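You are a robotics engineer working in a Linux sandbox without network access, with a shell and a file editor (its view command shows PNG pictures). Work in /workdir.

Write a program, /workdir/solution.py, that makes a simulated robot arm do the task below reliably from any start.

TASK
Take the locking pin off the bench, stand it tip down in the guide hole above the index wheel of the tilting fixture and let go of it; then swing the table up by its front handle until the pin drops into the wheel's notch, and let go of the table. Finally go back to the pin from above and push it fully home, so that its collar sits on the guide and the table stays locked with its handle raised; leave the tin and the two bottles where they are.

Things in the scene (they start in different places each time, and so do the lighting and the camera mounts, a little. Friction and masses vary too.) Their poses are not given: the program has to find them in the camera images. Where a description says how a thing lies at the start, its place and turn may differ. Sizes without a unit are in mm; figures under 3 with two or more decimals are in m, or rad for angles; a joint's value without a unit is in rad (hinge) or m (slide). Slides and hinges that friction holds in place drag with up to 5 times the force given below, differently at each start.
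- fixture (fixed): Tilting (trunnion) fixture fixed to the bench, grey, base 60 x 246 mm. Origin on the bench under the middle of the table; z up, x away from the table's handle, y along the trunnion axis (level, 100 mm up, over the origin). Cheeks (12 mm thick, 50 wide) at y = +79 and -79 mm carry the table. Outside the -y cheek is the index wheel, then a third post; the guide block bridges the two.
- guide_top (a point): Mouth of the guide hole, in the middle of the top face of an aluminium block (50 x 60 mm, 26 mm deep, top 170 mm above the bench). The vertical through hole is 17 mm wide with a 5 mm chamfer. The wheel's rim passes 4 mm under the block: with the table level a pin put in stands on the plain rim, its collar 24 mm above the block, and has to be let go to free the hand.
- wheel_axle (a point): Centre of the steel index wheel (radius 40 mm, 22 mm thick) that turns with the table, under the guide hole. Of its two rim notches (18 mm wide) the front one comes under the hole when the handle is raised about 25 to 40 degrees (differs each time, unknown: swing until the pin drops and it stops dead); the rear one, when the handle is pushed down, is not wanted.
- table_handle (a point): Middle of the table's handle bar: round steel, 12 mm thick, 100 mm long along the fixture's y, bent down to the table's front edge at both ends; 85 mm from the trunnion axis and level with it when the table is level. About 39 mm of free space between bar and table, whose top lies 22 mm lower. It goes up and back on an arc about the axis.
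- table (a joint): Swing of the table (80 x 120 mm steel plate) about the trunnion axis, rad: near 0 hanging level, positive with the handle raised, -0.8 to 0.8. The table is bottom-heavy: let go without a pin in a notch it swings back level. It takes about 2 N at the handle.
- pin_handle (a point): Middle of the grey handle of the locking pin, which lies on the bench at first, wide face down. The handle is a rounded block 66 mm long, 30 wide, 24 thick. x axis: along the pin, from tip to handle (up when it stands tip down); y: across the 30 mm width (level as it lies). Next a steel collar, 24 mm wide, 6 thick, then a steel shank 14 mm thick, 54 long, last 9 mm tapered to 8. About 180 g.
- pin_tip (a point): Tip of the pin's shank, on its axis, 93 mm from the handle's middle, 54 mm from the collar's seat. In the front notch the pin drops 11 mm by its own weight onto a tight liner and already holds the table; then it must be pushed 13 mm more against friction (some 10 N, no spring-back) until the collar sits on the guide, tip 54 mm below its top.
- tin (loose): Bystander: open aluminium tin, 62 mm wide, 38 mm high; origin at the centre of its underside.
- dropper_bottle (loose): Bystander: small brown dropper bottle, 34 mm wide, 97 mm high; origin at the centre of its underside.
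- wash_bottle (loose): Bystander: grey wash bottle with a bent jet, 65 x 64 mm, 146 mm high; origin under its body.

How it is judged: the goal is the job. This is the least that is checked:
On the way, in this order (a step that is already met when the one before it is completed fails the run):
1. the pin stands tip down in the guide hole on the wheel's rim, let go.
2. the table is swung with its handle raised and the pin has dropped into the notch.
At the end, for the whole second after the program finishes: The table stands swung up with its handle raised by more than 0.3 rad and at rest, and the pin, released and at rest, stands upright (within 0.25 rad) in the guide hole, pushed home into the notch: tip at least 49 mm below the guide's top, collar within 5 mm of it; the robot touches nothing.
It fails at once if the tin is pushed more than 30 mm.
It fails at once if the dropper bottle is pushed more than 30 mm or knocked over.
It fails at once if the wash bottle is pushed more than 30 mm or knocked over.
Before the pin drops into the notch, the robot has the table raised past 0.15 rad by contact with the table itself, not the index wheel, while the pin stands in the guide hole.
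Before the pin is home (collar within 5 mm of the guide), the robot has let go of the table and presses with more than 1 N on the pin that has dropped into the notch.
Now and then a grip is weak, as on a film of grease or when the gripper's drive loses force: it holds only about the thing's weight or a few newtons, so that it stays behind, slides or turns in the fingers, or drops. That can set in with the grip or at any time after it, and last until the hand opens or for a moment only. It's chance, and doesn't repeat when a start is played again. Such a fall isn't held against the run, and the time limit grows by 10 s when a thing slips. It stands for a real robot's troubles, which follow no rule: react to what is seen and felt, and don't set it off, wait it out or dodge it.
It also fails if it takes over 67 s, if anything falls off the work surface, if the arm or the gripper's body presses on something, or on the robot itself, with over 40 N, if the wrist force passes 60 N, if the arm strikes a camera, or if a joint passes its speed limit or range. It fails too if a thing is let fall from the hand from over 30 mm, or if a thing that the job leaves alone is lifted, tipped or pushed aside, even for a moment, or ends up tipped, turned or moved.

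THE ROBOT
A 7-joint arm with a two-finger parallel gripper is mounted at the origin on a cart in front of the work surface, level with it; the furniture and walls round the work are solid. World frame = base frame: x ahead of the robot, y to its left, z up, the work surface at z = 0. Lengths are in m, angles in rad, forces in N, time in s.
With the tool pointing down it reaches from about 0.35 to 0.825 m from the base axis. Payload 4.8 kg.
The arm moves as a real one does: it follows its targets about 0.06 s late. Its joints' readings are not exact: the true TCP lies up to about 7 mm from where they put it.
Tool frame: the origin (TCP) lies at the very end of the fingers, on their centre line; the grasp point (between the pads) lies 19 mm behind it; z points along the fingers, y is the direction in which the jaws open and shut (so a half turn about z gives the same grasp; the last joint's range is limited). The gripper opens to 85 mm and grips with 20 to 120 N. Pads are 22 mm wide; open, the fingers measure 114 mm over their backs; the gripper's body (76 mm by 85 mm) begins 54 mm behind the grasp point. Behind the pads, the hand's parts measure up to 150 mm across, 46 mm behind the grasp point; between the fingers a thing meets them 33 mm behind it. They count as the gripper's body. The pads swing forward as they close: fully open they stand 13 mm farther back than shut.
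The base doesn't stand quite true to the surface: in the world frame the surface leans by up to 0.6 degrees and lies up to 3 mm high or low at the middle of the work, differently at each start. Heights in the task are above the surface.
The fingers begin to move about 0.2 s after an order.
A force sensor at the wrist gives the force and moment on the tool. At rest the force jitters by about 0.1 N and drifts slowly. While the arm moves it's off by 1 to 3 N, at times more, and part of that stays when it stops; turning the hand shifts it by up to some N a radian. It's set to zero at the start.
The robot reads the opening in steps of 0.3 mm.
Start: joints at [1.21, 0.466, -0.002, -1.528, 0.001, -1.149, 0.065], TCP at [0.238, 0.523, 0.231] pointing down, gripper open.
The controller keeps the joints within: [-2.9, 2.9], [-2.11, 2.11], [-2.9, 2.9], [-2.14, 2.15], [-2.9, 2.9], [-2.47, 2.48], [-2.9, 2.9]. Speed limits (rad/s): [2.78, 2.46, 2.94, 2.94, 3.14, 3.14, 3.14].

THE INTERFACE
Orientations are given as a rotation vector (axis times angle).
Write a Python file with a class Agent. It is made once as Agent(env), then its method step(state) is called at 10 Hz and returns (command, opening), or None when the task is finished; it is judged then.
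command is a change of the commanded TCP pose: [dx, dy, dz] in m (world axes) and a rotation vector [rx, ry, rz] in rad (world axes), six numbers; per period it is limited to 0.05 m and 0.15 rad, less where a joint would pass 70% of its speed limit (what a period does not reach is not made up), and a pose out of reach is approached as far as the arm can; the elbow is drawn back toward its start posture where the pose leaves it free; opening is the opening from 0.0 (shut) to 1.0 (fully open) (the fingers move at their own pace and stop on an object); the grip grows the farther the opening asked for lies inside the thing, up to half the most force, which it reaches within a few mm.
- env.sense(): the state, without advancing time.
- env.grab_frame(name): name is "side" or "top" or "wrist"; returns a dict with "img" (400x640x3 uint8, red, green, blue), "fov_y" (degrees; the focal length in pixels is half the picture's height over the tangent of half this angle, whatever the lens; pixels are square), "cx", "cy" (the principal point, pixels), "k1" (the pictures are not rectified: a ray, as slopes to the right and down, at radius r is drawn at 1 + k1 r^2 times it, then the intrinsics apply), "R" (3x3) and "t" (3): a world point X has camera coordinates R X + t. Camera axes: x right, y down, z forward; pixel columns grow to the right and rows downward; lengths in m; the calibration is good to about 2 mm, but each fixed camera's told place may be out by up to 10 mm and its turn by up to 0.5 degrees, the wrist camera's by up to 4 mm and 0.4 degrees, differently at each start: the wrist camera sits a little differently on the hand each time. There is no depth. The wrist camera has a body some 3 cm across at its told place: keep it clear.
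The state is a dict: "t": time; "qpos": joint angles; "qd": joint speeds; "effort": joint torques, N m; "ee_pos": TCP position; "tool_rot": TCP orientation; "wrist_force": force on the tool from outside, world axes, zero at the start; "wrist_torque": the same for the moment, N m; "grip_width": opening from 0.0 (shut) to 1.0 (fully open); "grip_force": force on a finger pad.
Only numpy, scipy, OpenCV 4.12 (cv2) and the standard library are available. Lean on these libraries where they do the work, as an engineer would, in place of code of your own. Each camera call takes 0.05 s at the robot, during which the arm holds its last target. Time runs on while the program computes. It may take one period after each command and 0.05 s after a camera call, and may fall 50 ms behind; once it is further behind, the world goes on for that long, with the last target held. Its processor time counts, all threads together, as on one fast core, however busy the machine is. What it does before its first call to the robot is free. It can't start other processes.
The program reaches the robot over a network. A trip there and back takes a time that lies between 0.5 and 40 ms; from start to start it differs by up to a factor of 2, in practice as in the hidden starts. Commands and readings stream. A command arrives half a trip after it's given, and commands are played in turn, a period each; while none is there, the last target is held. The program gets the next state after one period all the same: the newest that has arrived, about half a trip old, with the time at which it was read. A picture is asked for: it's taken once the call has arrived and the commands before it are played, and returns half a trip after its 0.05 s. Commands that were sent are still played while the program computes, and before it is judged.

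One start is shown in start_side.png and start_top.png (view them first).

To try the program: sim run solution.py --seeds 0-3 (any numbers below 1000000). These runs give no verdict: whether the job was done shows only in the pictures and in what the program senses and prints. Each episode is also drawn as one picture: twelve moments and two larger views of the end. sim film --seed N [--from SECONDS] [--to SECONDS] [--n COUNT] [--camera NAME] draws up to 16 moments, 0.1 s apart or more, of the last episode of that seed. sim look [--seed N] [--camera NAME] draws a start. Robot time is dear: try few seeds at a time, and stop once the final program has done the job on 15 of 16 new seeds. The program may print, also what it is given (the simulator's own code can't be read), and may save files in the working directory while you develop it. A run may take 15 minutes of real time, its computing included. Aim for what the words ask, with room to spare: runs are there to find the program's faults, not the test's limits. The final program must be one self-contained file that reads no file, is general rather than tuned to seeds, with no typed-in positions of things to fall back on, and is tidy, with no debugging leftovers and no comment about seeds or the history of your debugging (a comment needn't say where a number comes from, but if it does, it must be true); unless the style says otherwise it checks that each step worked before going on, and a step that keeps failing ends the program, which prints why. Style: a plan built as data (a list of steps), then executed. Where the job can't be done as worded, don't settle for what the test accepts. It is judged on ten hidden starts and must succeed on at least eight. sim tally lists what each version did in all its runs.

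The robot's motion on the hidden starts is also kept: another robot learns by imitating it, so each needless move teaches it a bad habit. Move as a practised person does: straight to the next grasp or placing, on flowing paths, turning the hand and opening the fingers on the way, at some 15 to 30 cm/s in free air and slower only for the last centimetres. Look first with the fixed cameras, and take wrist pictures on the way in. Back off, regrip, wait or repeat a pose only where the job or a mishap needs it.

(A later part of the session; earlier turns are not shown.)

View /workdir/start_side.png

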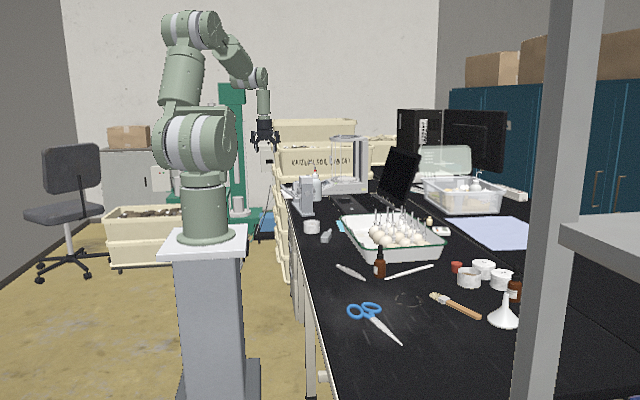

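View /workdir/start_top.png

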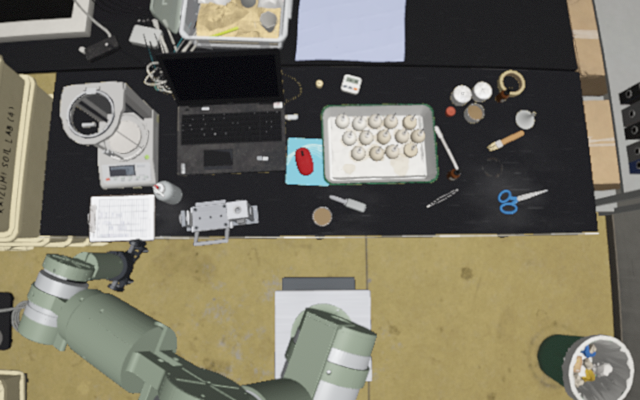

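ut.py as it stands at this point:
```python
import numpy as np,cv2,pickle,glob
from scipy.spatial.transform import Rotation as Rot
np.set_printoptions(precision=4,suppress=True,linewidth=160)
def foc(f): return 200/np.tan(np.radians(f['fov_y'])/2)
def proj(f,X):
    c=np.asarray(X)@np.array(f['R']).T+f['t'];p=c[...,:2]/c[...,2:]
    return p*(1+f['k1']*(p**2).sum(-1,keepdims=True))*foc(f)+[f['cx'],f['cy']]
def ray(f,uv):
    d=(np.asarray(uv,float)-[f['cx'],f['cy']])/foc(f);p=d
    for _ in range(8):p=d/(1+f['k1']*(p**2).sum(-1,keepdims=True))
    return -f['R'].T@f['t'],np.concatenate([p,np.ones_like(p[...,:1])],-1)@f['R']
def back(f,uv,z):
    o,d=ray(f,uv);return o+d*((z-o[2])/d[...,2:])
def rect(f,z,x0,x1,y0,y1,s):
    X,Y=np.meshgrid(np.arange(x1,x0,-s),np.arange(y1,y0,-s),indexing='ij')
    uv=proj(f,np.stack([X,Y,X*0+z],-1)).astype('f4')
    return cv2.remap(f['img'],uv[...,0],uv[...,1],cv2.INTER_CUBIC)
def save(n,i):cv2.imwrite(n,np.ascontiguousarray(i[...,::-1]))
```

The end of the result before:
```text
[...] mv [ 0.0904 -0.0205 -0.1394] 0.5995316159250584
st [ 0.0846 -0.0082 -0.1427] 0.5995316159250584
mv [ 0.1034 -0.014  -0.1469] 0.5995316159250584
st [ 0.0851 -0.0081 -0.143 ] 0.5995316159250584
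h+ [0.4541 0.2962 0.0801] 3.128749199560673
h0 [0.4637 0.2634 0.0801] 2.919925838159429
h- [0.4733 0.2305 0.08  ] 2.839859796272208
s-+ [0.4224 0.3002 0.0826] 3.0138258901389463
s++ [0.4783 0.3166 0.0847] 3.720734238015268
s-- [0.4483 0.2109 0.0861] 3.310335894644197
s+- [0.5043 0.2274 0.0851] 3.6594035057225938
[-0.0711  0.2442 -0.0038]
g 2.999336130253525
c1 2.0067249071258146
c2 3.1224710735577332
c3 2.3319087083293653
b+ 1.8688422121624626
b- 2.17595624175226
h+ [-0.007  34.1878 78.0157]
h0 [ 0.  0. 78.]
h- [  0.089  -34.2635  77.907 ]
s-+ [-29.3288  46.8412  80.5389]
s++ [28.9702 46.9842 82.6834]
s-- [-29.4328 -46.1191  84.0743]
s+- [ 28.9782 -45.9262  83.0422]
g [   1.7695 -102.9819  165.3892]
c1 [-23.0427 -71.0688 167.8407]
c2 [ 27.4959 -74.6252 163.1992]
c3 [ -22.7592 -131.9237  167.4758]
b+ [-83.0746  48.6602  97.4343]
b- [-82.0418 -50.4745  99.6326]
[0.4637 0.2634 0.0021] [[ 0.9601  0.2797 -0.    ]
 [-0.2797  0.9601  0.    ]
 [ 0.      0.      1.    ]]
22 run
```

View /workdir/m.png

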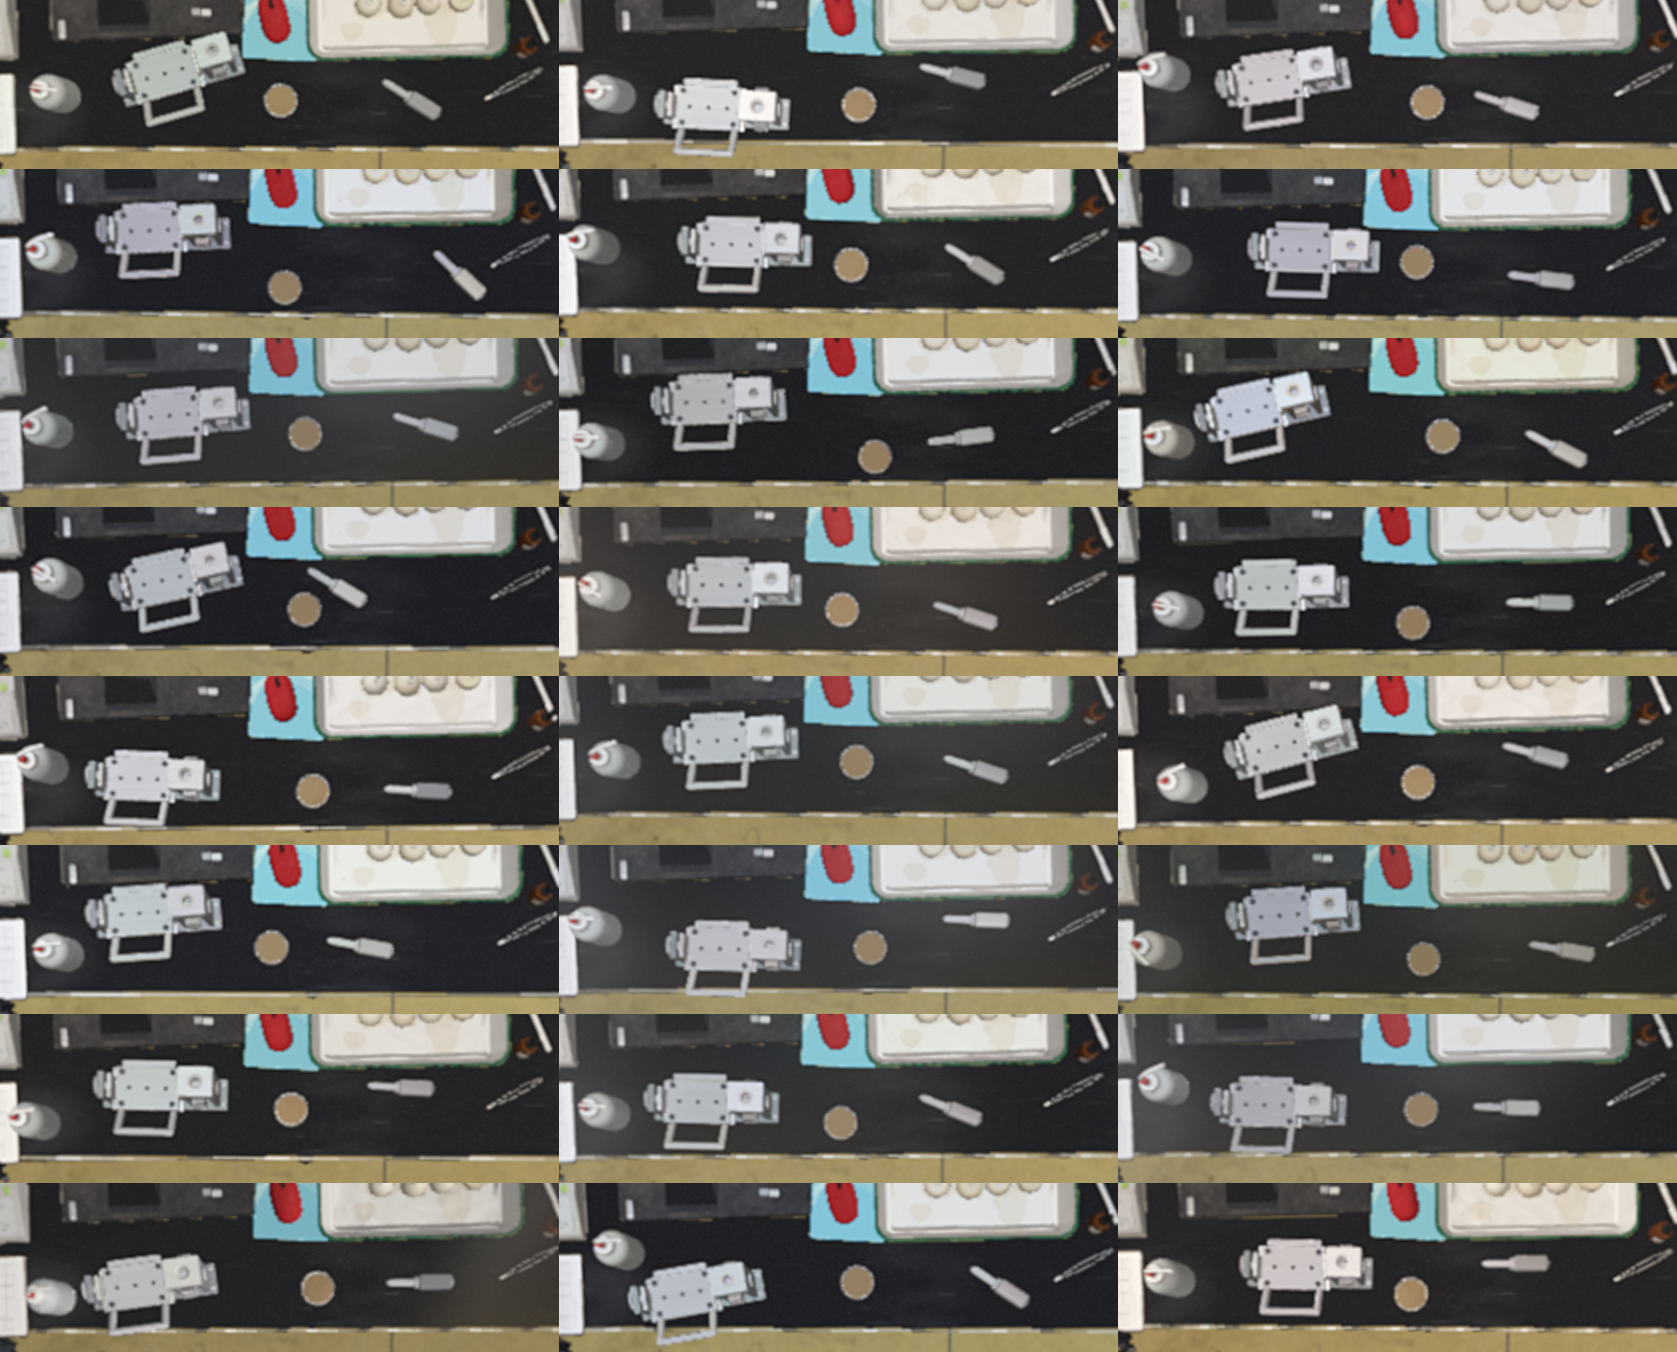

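```bash
cd /workdir; cat > kin.py <<'E'
from ut import *
S=[1,1,1,-1,1,-1,1];Q0=np.array([1.21,.466,-.002,-1.528,.001,-1.149,.065]);LIM=np.array([2.9,2.11,2.9,2.14,2.9,2.47,2.9])
OFF=np.array([[0,.1096,.3471],[0,0,.4634],[0,-.0833,0],[0,0,.4012],[0,-.0638,0],[0,0,.3656],[0,0,0]])
def fk(q,pts=False):
    R=np.eye(3);p=np.zeros(3);A=[];P=[]
    for i in range(7):
        a=np.array([0,S[i],0.]) if i%2 else np.array([0,0,1.]);A.append(R@a);P.append(p)
        R=R@cv2.Rodrigues(a*q[i])[0];p=p+R@OFF[i]
    A=np.array(A)
    if pts:return np.array(P)
    return p,R@np.diag([-1,-1,1]),np.vstack([np.cross(A,p-np.array(P)).T,A.T])
def ori(yaw,tilt,roll=0):
    return (Rot.from_euler('z',yaw,degrees=True)*Rot.from_euler('y',roll,degrees=True)*Rot.from_euler('x',tilt,degrees=True)).as_matrix()@np.array([[0,1,0],[1,0,0],[0,0,-1.]])
def go(q,p1,R1,n=20,k=.05):
    p0,R0,_=fk(q);r=Rot.from_matrix(R1@R0.T).as_rotvec();m=0
    for u in np.linspace(0,1,n+1)[1:]:
        for it in range(3):
            p,R,J=fk(q);e=np.r_[p0+u*(p1-p0)-p,cv2.Rodrigues(cv2.Rodrigues(r*u)[0]@R0@R.T)[0].ravel()];Ji=np.linalg.pinv(J)
            q=q+Ji@e+(it==0)*k*(np.eye(7)-Ji@J)@(Q0-q)
    return q
if __name__=='__main__':
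    l,fr=pickle.load(open('data/survey.pkl','rb'));Q=np.array([s['qpos'] for s in l])
    A=[];b=[]
    for a,c in zip(Q,Q[1:]):
        n=np.linalg.svd(fk((a+c)/2)[2])[2][-1];n*=np.sign(n[2]);A.append(n*(Q0-a));b.append(n@(c-a))
    A=np.array(A);b=np.array(b);print(np.c_[A.sum(1),A[:,2],b][::4].T)
    for M in (A,A.sum(1)[:,None],A[:,2:3]):
        x=np.linalg.lstsq(M,b)[0];print(x,np.std(M@x-b),b.std())
E
python3 kin.py
```

View /workdir/pics/film_3_1.png

```text
[[-0.0001 -0.0004 -0.0162 -0.0213 -0.0177  0.0064  0.0059 -0.0107 -0.0332 -0.0257 -0.0508 -0.056  -0.0624  0.0095  0.0359  0.0513  0.076   0.0984  0.1033
   0.1101  0.1218  0.1068  0.0629  0.0225 -0.0095 -0.0542 -0.0781  0.1079  0.1699  0.7827  0.6288  0.593   0.4801  0.3476  0.2966  0.2641  0.1555]
 [-0.0003  0.0126  0.0452  0.0549  0.0549  0.0464  0.0438  0.0475  0.0621  0.0658  0.0995  0.102   0.0995  0.092   0.0739  0.0779  0.0891  0.0864  0.0837
   0.0857  0.1067  0.1455  0.1872  0.2016  0.1872  0.1977  0.2441  0.2299  0.2341  0.3374  0.4347  0.3774  0.3304  0.2978  0.2459  0.162   0.1302]
 [-0.0009  0.001   0.0015  0.0001 -0.0039  0.0017 -0.      0.0047 -0.0011 -0.0043  0.0022  0.0013  0.0011 -0.0069 -0.007  -0.005  -0.0129 -0.0031 -0.0012
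  -0.0025  0.001   0.0104  0.009   0.0042  0.0089  0.0072 -0.2615  0.0035 -0.1212 -0.0571  0.0086  0.0152  0.0191  0.019   0.0193  0.0165  0.018 ]]
[-0.0563 -0.1182  0.0643  0.9149  0.0487  0.3046  0.0447] 0.034987001642243394 0.04497435555721832
[0.0013] 0.04495044114266035 0.04497435555721832
[-0.0488] 0.0446084938007977 0.04497435555721832
```

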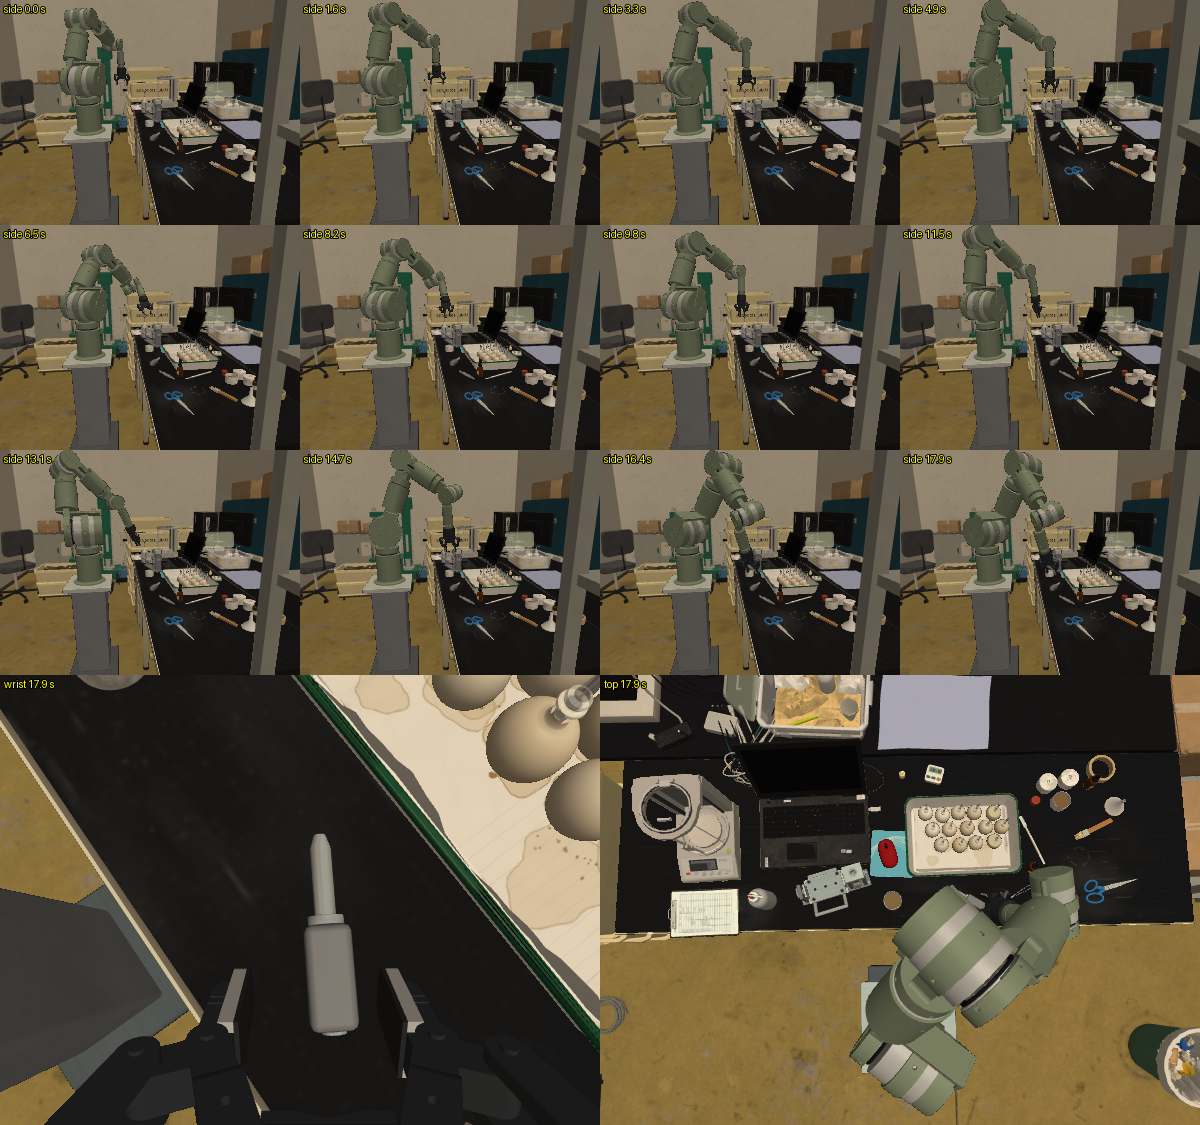

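```bash
cd /workdir; cat > k2.py <<'E'
from kin import *
FL=np.diag([-1,-1,1])
q1=go(Q0,np.array([.42,.25,.23]),ori(0,0))
for x,y,yaw in[(.39,-.21,8),(.47,-.24,2),(.39,-.27,0),(.39,-.3,8),(.4,-.31,-45),(.44,-.08,-30)]:
  for t in(0,15,30,40):
    q=go(q1,np.array([x,y,.01]),ori(yaw,t),25)
    q2=go(go(Q0,np.array([.42,.25,.23]),ori(-90,0)),np.array([x,y,.01]),ori(yaw,t)@FL,25)
    print(x,y,yaw,t,q.round(2),q2.round(2))
for x,y in[(.41,.2),(.49,.17),(.41,.28)]:
  for yaw in (-40,-20,0,15,30,60,90):
    print('place',x,y,yaw,go(q1,np.array([x,y,.21]),ori(yaw,-60)).round(2))
for x,y in[(.32,.3),(.39,.24),(.32,.38)]:
  for yaw in (0,15):
   for t in (0,-20):
    print('handle',x,y,yaw,t,go(q1,np.array([x,y,.09]),ori(yaw,t)).round(2))
print(go(q1,np.array([.41,.17,.3]),ori(0,0)).round(2))
l,fr=pickle.load(open('data/survey.pkl','rb'));F=[f[1] for f in fr if f[0]=='st']
for z in (.03,.05,.07,.09):print(z,back(F[8],[[403,130],[440,240]],z)[:,0],back(F[9],[[330,20],[560,300]],z)[:,0],back(fr[1][4],[[350,174],[400,172]],z)[:,0],back(fr[1][3],[[385,250]],z))
E
python3 k2.py
```

```text
0.39 -0.21 8 0 [-0.39  0.6  -0.03 -2.06  0.04 -0.48 -2.15] [-0.05  0.8  -0.52 -1.87  0.64 -0.64  0.47]
0.39 -0.21 8 15 [-0.59  0.68  0.02 -1.87  0.26 -0.78 -2.49] [-0.27  0.87 -0.46 -1.71  0.68 -0.94  0.32]
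0.39 -0.21 8 30 [-0.73  0.82  0.05 -1.67  0.35 -1.08 -2.63] [-0.46  0.98 -0.39 -1.53  0.68 -1.23  0.26]
0.39 -0.21 8 40 [-0.81  0.93  0.09 -1.53  0.37 -1.27 -2.67] [-0.57  1.07 -0.33 -1.4   0.67 -1.41  0.26]
0.47 -0.24 2 0 [-0.39  0.7  -0.01 -1.83  0.02 -0.61 -2.02] [-0.07  0.9  -0.52 -1.64  0.6  -0.76  0.66]
0.47 -0.24 2 15 [-0.59  0.77  0.06 -1.66  0.23 -0.88 -2.32] [-0.3   0.94 -0.43 -1.49  0.66 -1.03  0.52]
0.47 -0.24 2 30 [-0.74  0.89  0.11 -1.47  0.34 -1.15 -2.46] [-0.49  1.04 -0.34 -1.32  0.69 -1.3   0.46]
0.47 -0.24 2 40 [-0.82  1.    0.15 -1.33  0.38 -1.34 -2.5 ] [-0.6   1.12 -0.27 -1.2   0.69 -1.48  0.45]
0.39 -0.27 0 0 [-0.49  0.64 -0.05 -1.97  0.05 -0.53 -2.15] [-0.17  0.85 -0.53 -1.78  0.64 -0.69  0.51]
0.39 -0.27 0 15 [-0.69  0.72  0.   -1.78  0.27 -0.83 -2.46] [-0.39  0.9  -0.47 -1.62  0.68 -0.99  0.37]
0.39 -0.27 0 30 [-0.83  0.86  0.04 -1.58  0.37 -1.13 -2.6 ] [-0.58  1.01 -0.39 -1.44  0.69 -1.28  0.31]
0.39 -0.27 0 40 [-0.91  0.96  0.08 -1.44  0.39 -1.31 -2.63] [-0.68  1.1  -0.33 -1.31  0.69 -1.45  0.31]
0.39 -0.3 8 0 [-0.57  0.65 -0.02 -1.93  0.02 -0.56 -2.31] [-0.24  0.85 -0.5  -1.75  0.6  -0.7   0.36]
0.39 -0.3 8 15 [-0.72  0.75  0.02 -1.7   0.2  -0.89 -2.56] [-0.44  0.93 -0.44 -1.55  0.61 -1.03  0.27]
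0.39 -0.3 8 30 [-0.85  0.9   0.07 -1.47  0.27 -1.21 -2.65] [-0.61  1.05 -0.36 -1.33  0.6  -1.34  0.26]
0.39 -0.3 8 40 [-0.92  1.02  0.12 -1.32  0.28 -1.41 -2.66] [-0.7   1.14 -0.3  -1.18  0.59 -1.53  0.28]
0.4 -0.31 -45 0 [-0.46  0.72 -0.17 -1.83  0.2  -0.61 -1.54] [-0.18  0.96 -0.66 -1.66  0.78 -0.8   1.16]
0.4 -0.31 -45 15 [-0.73  0.7  -0.07 -1.82  0.5  -0.69 -1.98] [-0.43  0.91 -0.56 -1.67  0.94 -0.91  0.85]
0.4 -0.31 -45 30 [-0.93  0.79 -0.07 -1.75  0.76 -0.88 -2.34] [-0.67  0.95 -0.48 -1.63  1.07 -1.1   0.61]
0.4 -0.31 -45 40 [-1.03  0.87 -0.07 -1.69  0.87 -1.04 -2.5 ] [-0.81  1.01 -0.43 -1.59  1.11 -1.24  0.5 ]
0.44 -0.08 -30 0 [ 0.01  0.64 -0.13 -2.01  0.16 -0.51 -1.29] [ 0.34  0.89 -0.65 -1.82  0.8  -0.72  1.33]
0.44 -0.08 -30 15 [-0.34  0.59  0.02 -2.05  0.52 -0.5  -1.83] [ 0.03  0.8  -0.52 -1.88  1.   -0.76  0.93]
0.44 -0.08 -30 30 [-0.6   0.67  0.04 -2.02  0.87 -0.68 -2.36] [-0.26  0.83 -0.43 -1.89  1.17 -0.94  0.57]
0.44 -0.08 -30 40 [-0.7   0.77  0.   -1.97  1.   -0.85 -2.6 ] [-0.42  0.9  -0.39 -1.87  1.22 -1.09  0.4 ]
place 0.41 0.2 -40 [ 0.69  1.05 -0.03 -1.03 -0.18 -2.08 -0.22]
place 0.41 0.2 -20 [ 0.84  0.98 -0.06 -1.22 -0.35 -1.91 -0.38]
place 0.41 0.2 0 [ 1.    0.89 -0.1  -1.46 -0.49 -1.69 -0.49]
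place 0.41 0.2 15 [ 1.12  0.8  -0.13 -1.66 -0.61 -1.52 -0.53]
place 0.41 0.2 30 [ 1.24  0.72 -0.17 -1.88 -0.75 -1.33 -0.53]
place 0.41 0.2 60 [ 1.44  0.56 -0.29 -2.31 -1.2  -0.97 -0.38]
place 0.41 0.2 90 [ 1.28  0.41 -0.49 -2.66 -2.34 -0.83  0.06]
place 0.49 0.17 -40 [ 0.58  1.17  0.   -0.78 -0.31 -2.19 -0.33]
place 0.49 0.17 -20 [ 0.73  1.07 -0.07 -1.05 -0.44 -1.95 -0.51]
place 0.49 0.17 0 [ 0.89  0.95 -0.13 -1.35 -0.57 -1.67 -0.6 ]
place 0.49 0.17 15 [ 1.01  0.86 -0.18 -1.58 -0.68 -1.46 -0.63]
place 0.49 0.17 30 [ 1.13  0.77 -0.24 -1.82 -0.83 -1.23 -0.62]
place 0.49 0.17 60 [ 1.32  0.63 -0.45 -2.26 -1.4  -0.8  -0.38]
place 0.49 0.17 90 [ 0.9   0.43 -0.51 -2.55 -2.78 -0.78  0.14]
place 0.41 0.28 -40 [ 0.73  1.15  0.07 -0.79 -0.17 -2.25 -0.11]
place 0.41 0.28 -20 [ 0.87  1.08  0.03 -0.98 -0.35 -2.08 -0.33]
place 0.41 0.28 0 [ 1.02  0.98 -0.02 -1.23 -0.49 -1.86 -0.47]
place 0.41 0.28 15 [ 1.13  0.89 -0.06 -1.44 -0.59 -1.67 -0.54]
place 0.41 0.28 30 [ 1.24  0.8  -0.1  -1.67 -0.71 -1.47 -0.56]
place 0.41 0.28 60 [ 1.44  0.63 -0.21 -2.12 -1.08 -1.08 -0.48]
place 0.41 0.28 90 [ 1.44  0.48 -0.41 -2.51 -1.99 -0.8  -0.11]
handle 0.32 0.3 0 0 [ 0.89  0.44 -0.07 -2.03  0.05 -0.67 -0.78]
handle 0.32 0.3 0 -20 [ 1.04  0.62 -0.07 -1.82 -0.18 -1.01 -0.47]
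handle 0.32 0.3 15 0 [ 0.86  0.42 -0.02 -2.05  0.01 -0.67 -1.01]
handle 0.32 0.3 15 -20 [ 1.08  0.58 -0.06 -1.9  -0.27 -0.93 -0.61]
handle 0.39 0.24 0 0 [ 0.7   0.47 -0.08 -1.98  0.06 -0.7  -0.99]
handle 0.39 0.24 0 -20 [ 0.9   0.63 -0.11 -1.81 -0.21 -0.97 -0.63]
handle 0.39 0.24 15 0 [ 0.66  0.46 -0.03 -1.99  0.02 -0.69 -1.22]
handle 0.39 0.24 15 -20 [ 0.94  0.59 -0.11 -1.9  -0.3  -0.87 -0.77]
handle 0.32 0.38 0 0 [ 0.96  0.51 -0.02 -1.89  0.02 -0.74 -0.64]
handle 0.32 0.38 0 -20 [ 1.07  0.7  -0.01 -1.63 -0.18 -1.12 -0.4 ]
handle 0.32 0.38 15 0 [ 0.93  0.5   0.03 -1.9  -0.02 -0.74 -0.87]
handle 0.32 0.38 15 -20 [ 1.11  0.66  0.01 -1.71 -0.27 -1.05 -0.55]
[ 0.66  0.2  -0.21 -1.73  0.04 -1.22 -1.13]
0.03 [0.5021 0.5024] [0.5059 0.5155] [0.4922 0.4962] [[ 0.5734 -0.3752  0.03  ]]
0.05 [0.4974 0.4977] [0.4974 0.5062] [0.4893 0.4932] [[ 0.559 -0.426  0.05 ]]
0.07 [0.4927 0.493 ] [0.489 0.497] [0.4864 0.4902] [[ 0.5446 -0.4768  0.07  ]]
0.09 [0.488  0.4883] [0.4806 0.4877] [0.4834 0.4872] [[ 0.5302 -0.5276  0.09  ]]
```

```bash
cd /workdir; sed -e 's/^W=.*/W=[((.38,.30,.22),0,0,1),((.40,.16,.22),0,0,.55),((.44,-.12,.17),0,15,.55),((.54,-.15,.19),0,15,.55),((.38,-.18,.08),0,30,.55),((.44,-.2,.10),-10,30,.55),((.40,-.15,.06),-45,45,.55)]/' -e 's/survey.pkl/survey2.pkl/' survey.py > survey2.py; sim run survey2.py --seeds 0; python3 -c "
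from ut import *
l,fr=pickle.load(open('data/survey2.pkl','rb'))
I=[f[1]['img'] for f in fr if f[0]=='st']+[cv2.resize(fr[9][3]['img'][180:280,270:430],None,fx=4,fy=4,interpolation=cv2.INTER_CUBIC)]
save('m.png',np.vstack([np.hstack(I[i:i+2]) for i in (0,2,4,6)]))"
```

View /workdir/m.png

```text
seed 0: ran (12.46 s)
  peaks (forces smoothed over 0.04 s; joint_speed as a share of its limit): {'wrist_N': 2.89, 'joint_speed': 0.41}
  printed:
    1.85 [ 0.0012 -0.0003  0.0017] [ 0.8132  0.3222 -0.0876 -1.7765  0.0332 -1.0414 -0.8553] [-1.7588  0.2044 -0.2334]
    3.2583 [-0.0009  0.001  -0.0003] [ 0.6283  0.25   -0.1859 -1.8898  0.056  -1.0085 -1.1546] [-1.8449  0.1744 -0.0172]
    5.3667 [0.0025 0.0009 0.002 ] [-0.2611  0.4343 -0.1583 -1.766   0.353  -1.0771 -2.1699] [-2.0204  0.0044  1.1116]
    6.575 [0.0003 0.0007 0.0028] [-0.3478  0.5554 -0.0268 -1.485   0.2776 -1.2108 -2.0557] [-2.2406 -0.1293  1.144 ]
    8.1833 [0.0026 0.002  0.0015] [-0.725   0.6386  0.0367 -1.7817  0.4233 -1.1104 -2.53  ] [-1.9865 -0.1758  2.3176]
    9.3917 [0.0026 0.0006 0.0013] [-0.749   0.6429  0.0765 -1.6815  0.4593 -1.1313 -2.3392] [-1.2645 -0.0251  2.3591]
    11.0 [-0.0013  0.0027  0.0001] [-1.0419  0.6573  0.0831 -2.0867  1.0089 -0.8924 -2.6093] [ 0.9567 -1.1862  3.19  ]
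seed 0 drawn, picture: /workdir/pics/film_26_0.png
1 run
```

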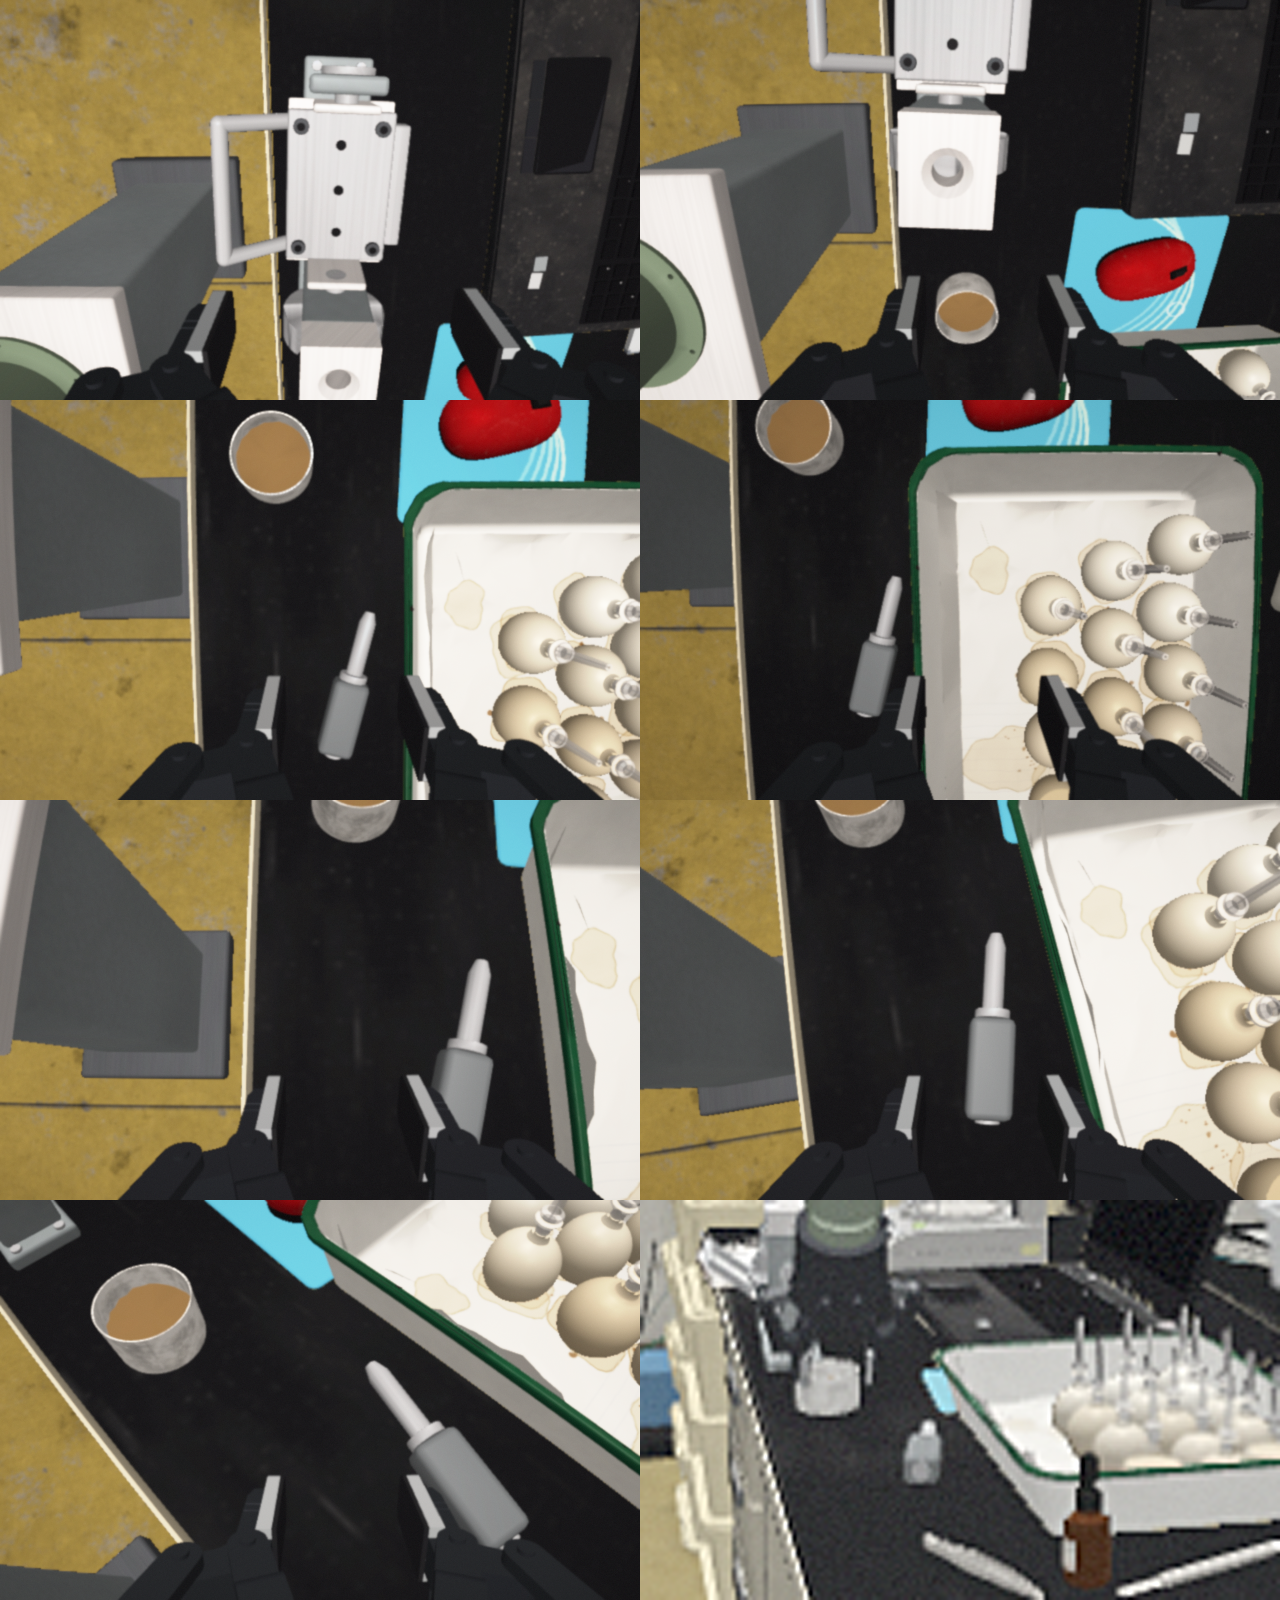

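```bash
cd /workdir; cat > t.py <<'E'
from ut import *
l,fr=pickle.load(open('data/survey2.pkl','rb'));F=[f[1] for f in fr if f[0]=='st']
for z in (.04,.05,.06,.07):
  o=[]
  for i in (2,3,4,5,6):
    im=F[i]['img'].astype(int);m=(im[...,1]>im[...,0]+25)&(im[...,1]>im[...,2]+10)
    P=back(F[i],np.argwhere(m)[:,::-1],z);P=P[(abs(P[:,1]+.14)<.02)&(P[:,0]<.6)];o.append(np.percentile(P[:,0],[2,50]))
  print(z,np.array(o).T)
print(back(F[5],[[350,268],[356,133]],.018))
l1,fr1=pickle.load(open('data/survey.pkl','rb'));G=[f[1] for f in fr1 if f[0]=='st']
S=[pickle.load(open(p,'rb'))['wrist'] for p in sorted(glob.glob('data/start*'))]
save('m.png',np.vstack([cv2.resize(f['img'][260:380,150:540],None,fx=3,fy=3,interpolation=cv2.INTER_CUBIC) for f in (G[2],G[9],G[7],F[0])]))
save('m2.png',np.vstack([np.hstack([f['img'][260:390,150:540] for f in S[i:i+3]]) for i in range(0,24,3)]))
print([(round(s['t'],2),round(s['grip_width'],3)) for s in l[19:32]])
E
python3 t.py
```

View /workdir/m.png

View /workdir/m2.png

```text
0.04 [[0.5013 0.4958 0.5096 0.5039 0.5118]
 [0.5044 0.4983 0.5135 0.5071 0.516 ]]
0.05 [[0.499  0.497  0.503  0.5008 0.5036]
 [0.502  0.4994 0.5067 0.5038 0.5076]]
0.06 [[0.4966 0.4981 0.4964 0.4976 0.4953]
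 [0.4995 0.5004 0.4999 0.5005 0.4991]]
0.07 [[0.4943 0.4992 0.4897 0.4945 0.4871]
 [0.4971 0.5015 0.4931 0.4972 0.4906]]
[[ 0.4568 -0.192   0.018 ]
 [ 0.4786 -0.1028  0.018 ]]
[(2.11, 1.001), (2.21, 1.001), (2.31, 0.857), (2.41, 0.692), (2.56, 0.552), (2.66, 0.549), (2.76, 0.549), (2.86, 0.549), (2.96, 0.549), (3.06, 0.549), (3.16, 0.549), (3.26, 0.549), (3.52, 0.549)]
```

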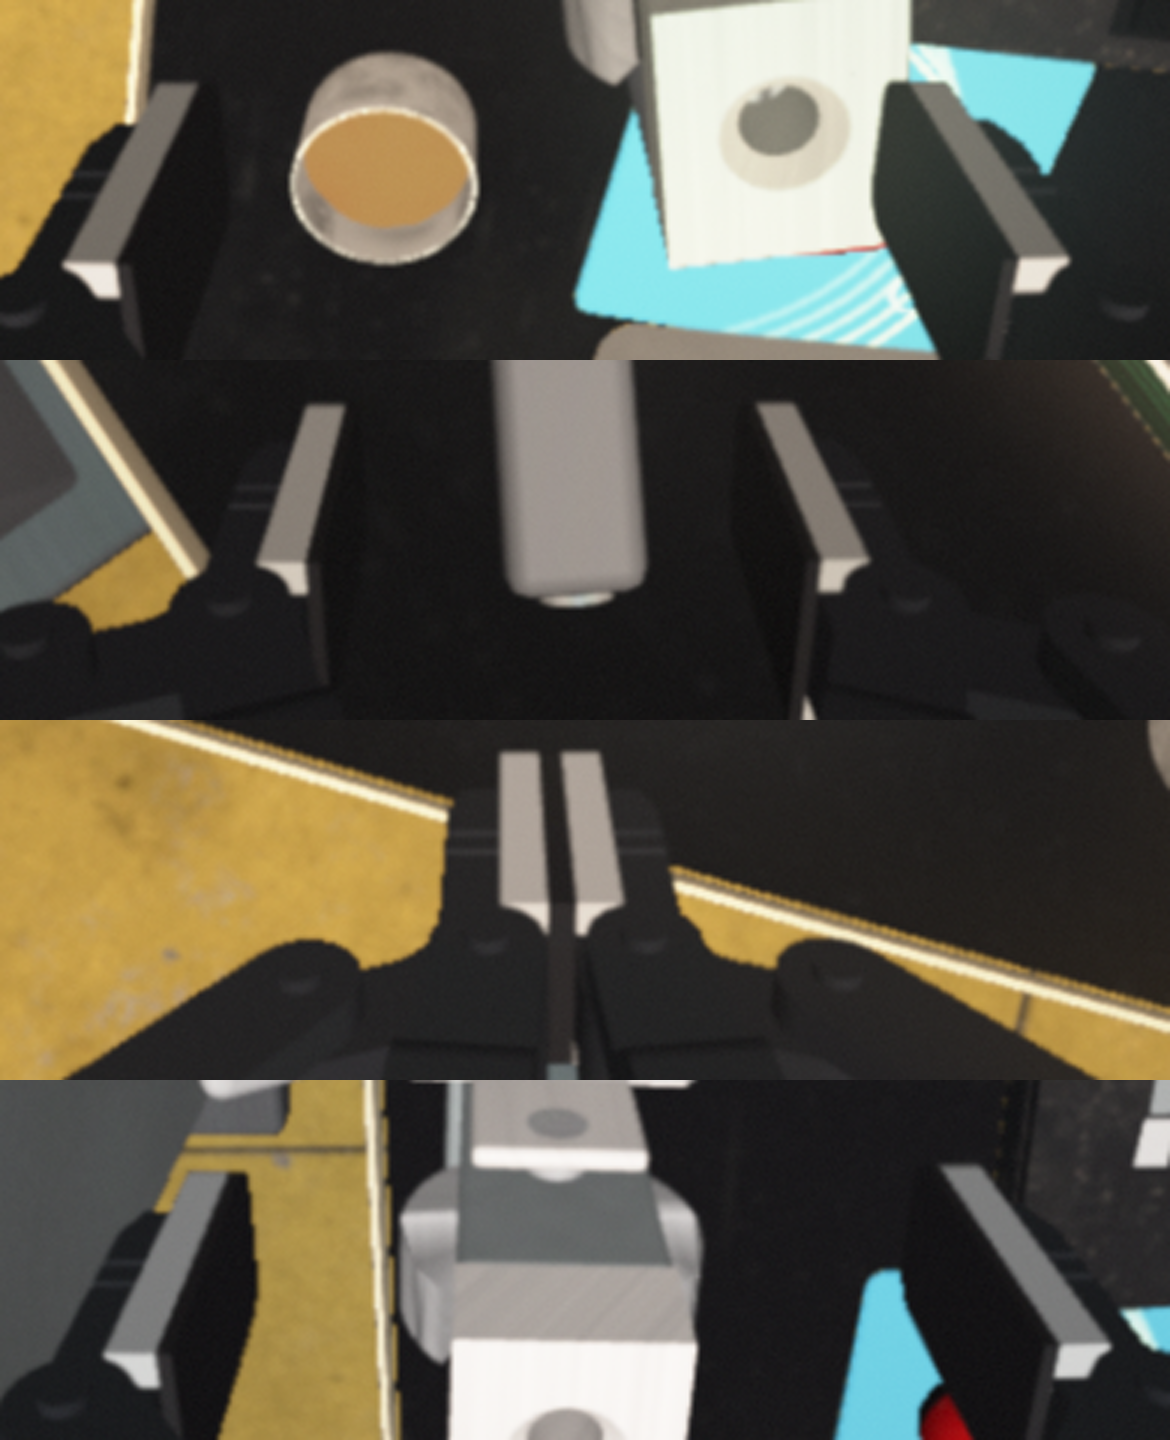

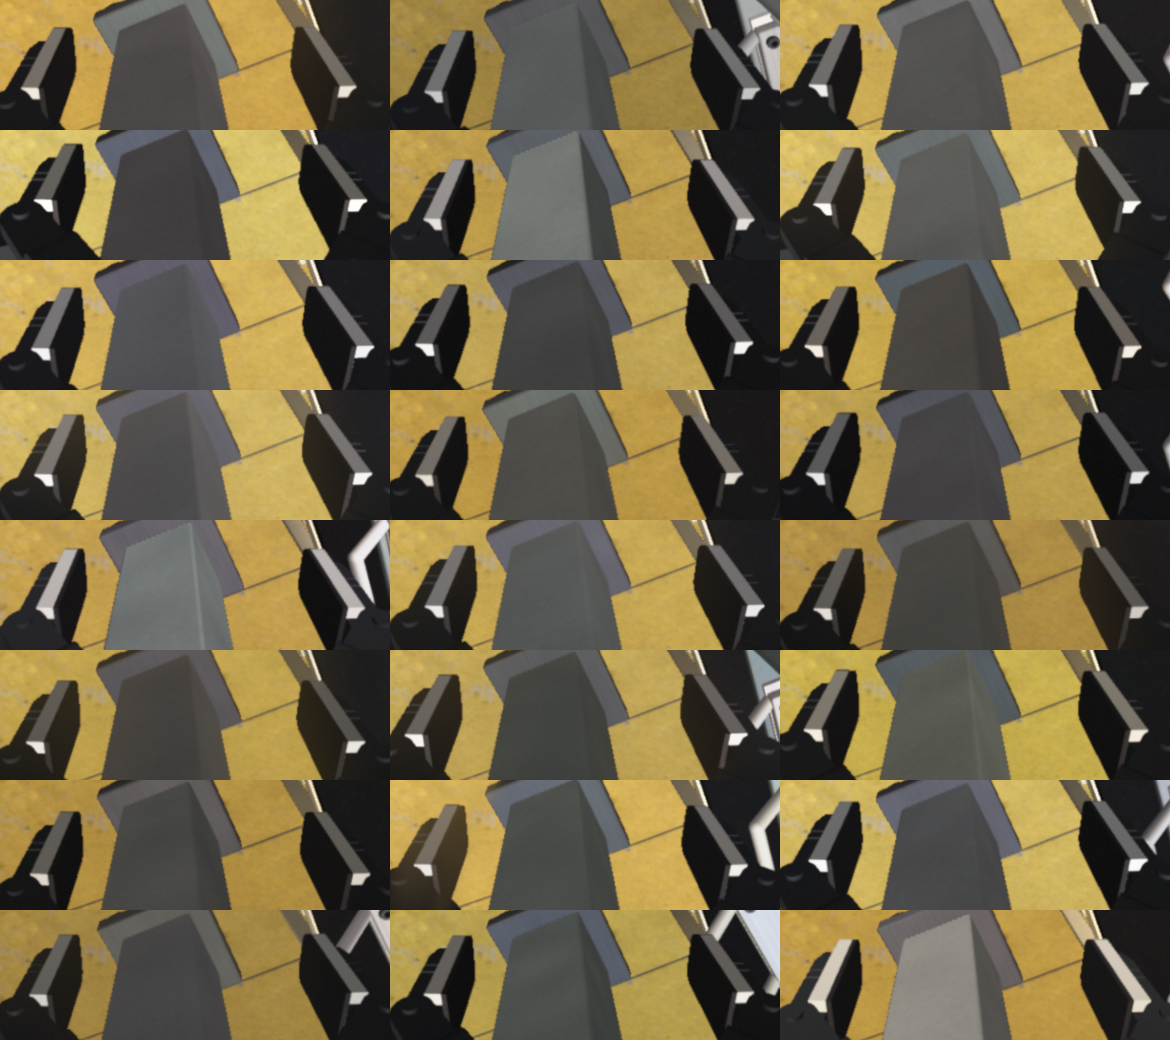

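```bash
cd /workdir; cat > probe.py <<'E'
import numpy as np,pickle,time,os
from scipy.spatial.transform import Rotation as Rot
def ori(yaw,tilt):
    R0=np.array([[0,1,0],[1,0,0],[0,0,-1.]])
    return Rot.from_euler('z',yaw,degrees=True)*Rot.from_euler('x',tilt,degrees=True)*Rot.from_matrix(R0)
class Agent:
    def __init__(s,env): s.env=env;s.g=s.run()
    def mv(s,q,R,o):
        d=np.array(q)-s.p;r=(R*s.R.inv()).as_rotvec()
        n=int(max(np.linalg.norm(d)/.02,np.linalg.norm(r)/.07,5))
        for k in np.diff((1-np.cos(np.linspace(0,np.pi,n+1)))/2): yield np.r_[d,r]*k,o
        s.p=np.array(q);s.R=R
    def probe(s,q,R,o,zmin):
        yield from s.mv(q,R,o)
        for i in range(3):yield np.zeros(6),o
        f0=s.st['wrist_force'];h=[]
        while s.p[2]>zmin and np.linalg.norm(s.st['wrist_force']-f0)<4:
            s.p[2]-=.001;yield np.array([0,0,-.001,0,0,0]),o
            h.append(np.r_[s.p[2],s.st['ee_pos'],s.st['wrist_force']-f0,s.st['grip_width']])
        for i in range(3):
            yield np.zeros(6),o
            h.append(np.r_[s.p[2],s.st['ee_pos'],s.st['wrist_force']-f0,s.st['grip_width']])
        print(q);print(np.array(h[-7:]))
        yield from s.mv([q[0],q[1],.075],R,o)
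    def run(s):
        s.p=s.st['ee_pos'].copy();s.R=Rot.from_rotvec(s.st['tool_rot'])
        yield from s.mv((.42,-.06,.22),ori(0,0),0)
        yield from s.probe((.5,-.06,.075),ori(0,0),0,.045)
        yield from s.probe((.455,-.06,.04),ori(0,0),.5,-.012)
        yield from s.probe((.44,-.06,.025),ori(0,0),.5,-.012)
        yield from s.probe((.4,-.08,.012),ori(0,0),.0,-.012)
    def step(s,st):
        np.set_printoptions(precision=4,suppress=True,linewidth=200)
        s.st=st
        return next(s.g,None)
E
sim run probe.py --seeds 0
```

```text
seed 0: stopped at 15.48 s: the force at the wrist passed 60 N (15.48 s)
  peaks (forces smoothed over 0.04 s; joint_speed as a share of its limit): {'wrist_N': 60.09, 'joint_speed': 0.33}
  printed:
    (0.5, -0.06, 0.075)
    [[ 0.057   0.5002 -0.0596  0.0582 -0.2268  0.0332  0.0348  0.    ]
     [ 0.056   0.5002 -0.0596  0.0572  0.0458  0.5122  0.031   0.    ]
     [ 0.055   0.5002 -0.0596  0.0562 -0.2446  0.7691  3.5733 -0.    ]
     [ 0.054   0.5004 -0.0597  0.0556 -4.5752  3.4362 28.0295  0.    ]
     [ 0.054   0.5005 -0.0597  0.0554 -7.2053  4.942  38.9556  0.    ]
     [ 0.054   0.5005 -0.0598  0.0553 -8.0404  5.9263 46.3046  0.    ]
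     [ 0.054   0.5005 -0.0598  0.0552 -8.9294  6.7958 53.4739  0.    ]]
    (0.455, -0.06, 0.04)
    [[ 0.013   0.4552 -0.0596  0.0142 -0.1185 -0.2857  0.3679  0.5006]
     [ 0.012   0.4552 -0.0596  0.0132 -0.0134 -0.3402  0.1934  0.5006]
     [ 0.011   0.4552 -0.0596  0.0122  0.1427 -0.4137  0.4778  0.5006]
     [ 0.01    0.4554 -0.0597  0.0113 -3.5807  0.9999 18.1854  0.5006]
     [ 0.01    0.4554 -0.0597  0.0109 -6.1259  3.5903 33.7713  0.5006]
     [ 0.01    0.4554 -0.0598  0.0109 -6.1319  3.6207 33.3487  0.5006]
     [ 0.01    0.4554 -0.0598  0.0109 -6.2048  3.5201 33.4666  0.5006]]
seed 0 drawn, picture: /workdir/pics/film_27_0.png
1 run
```

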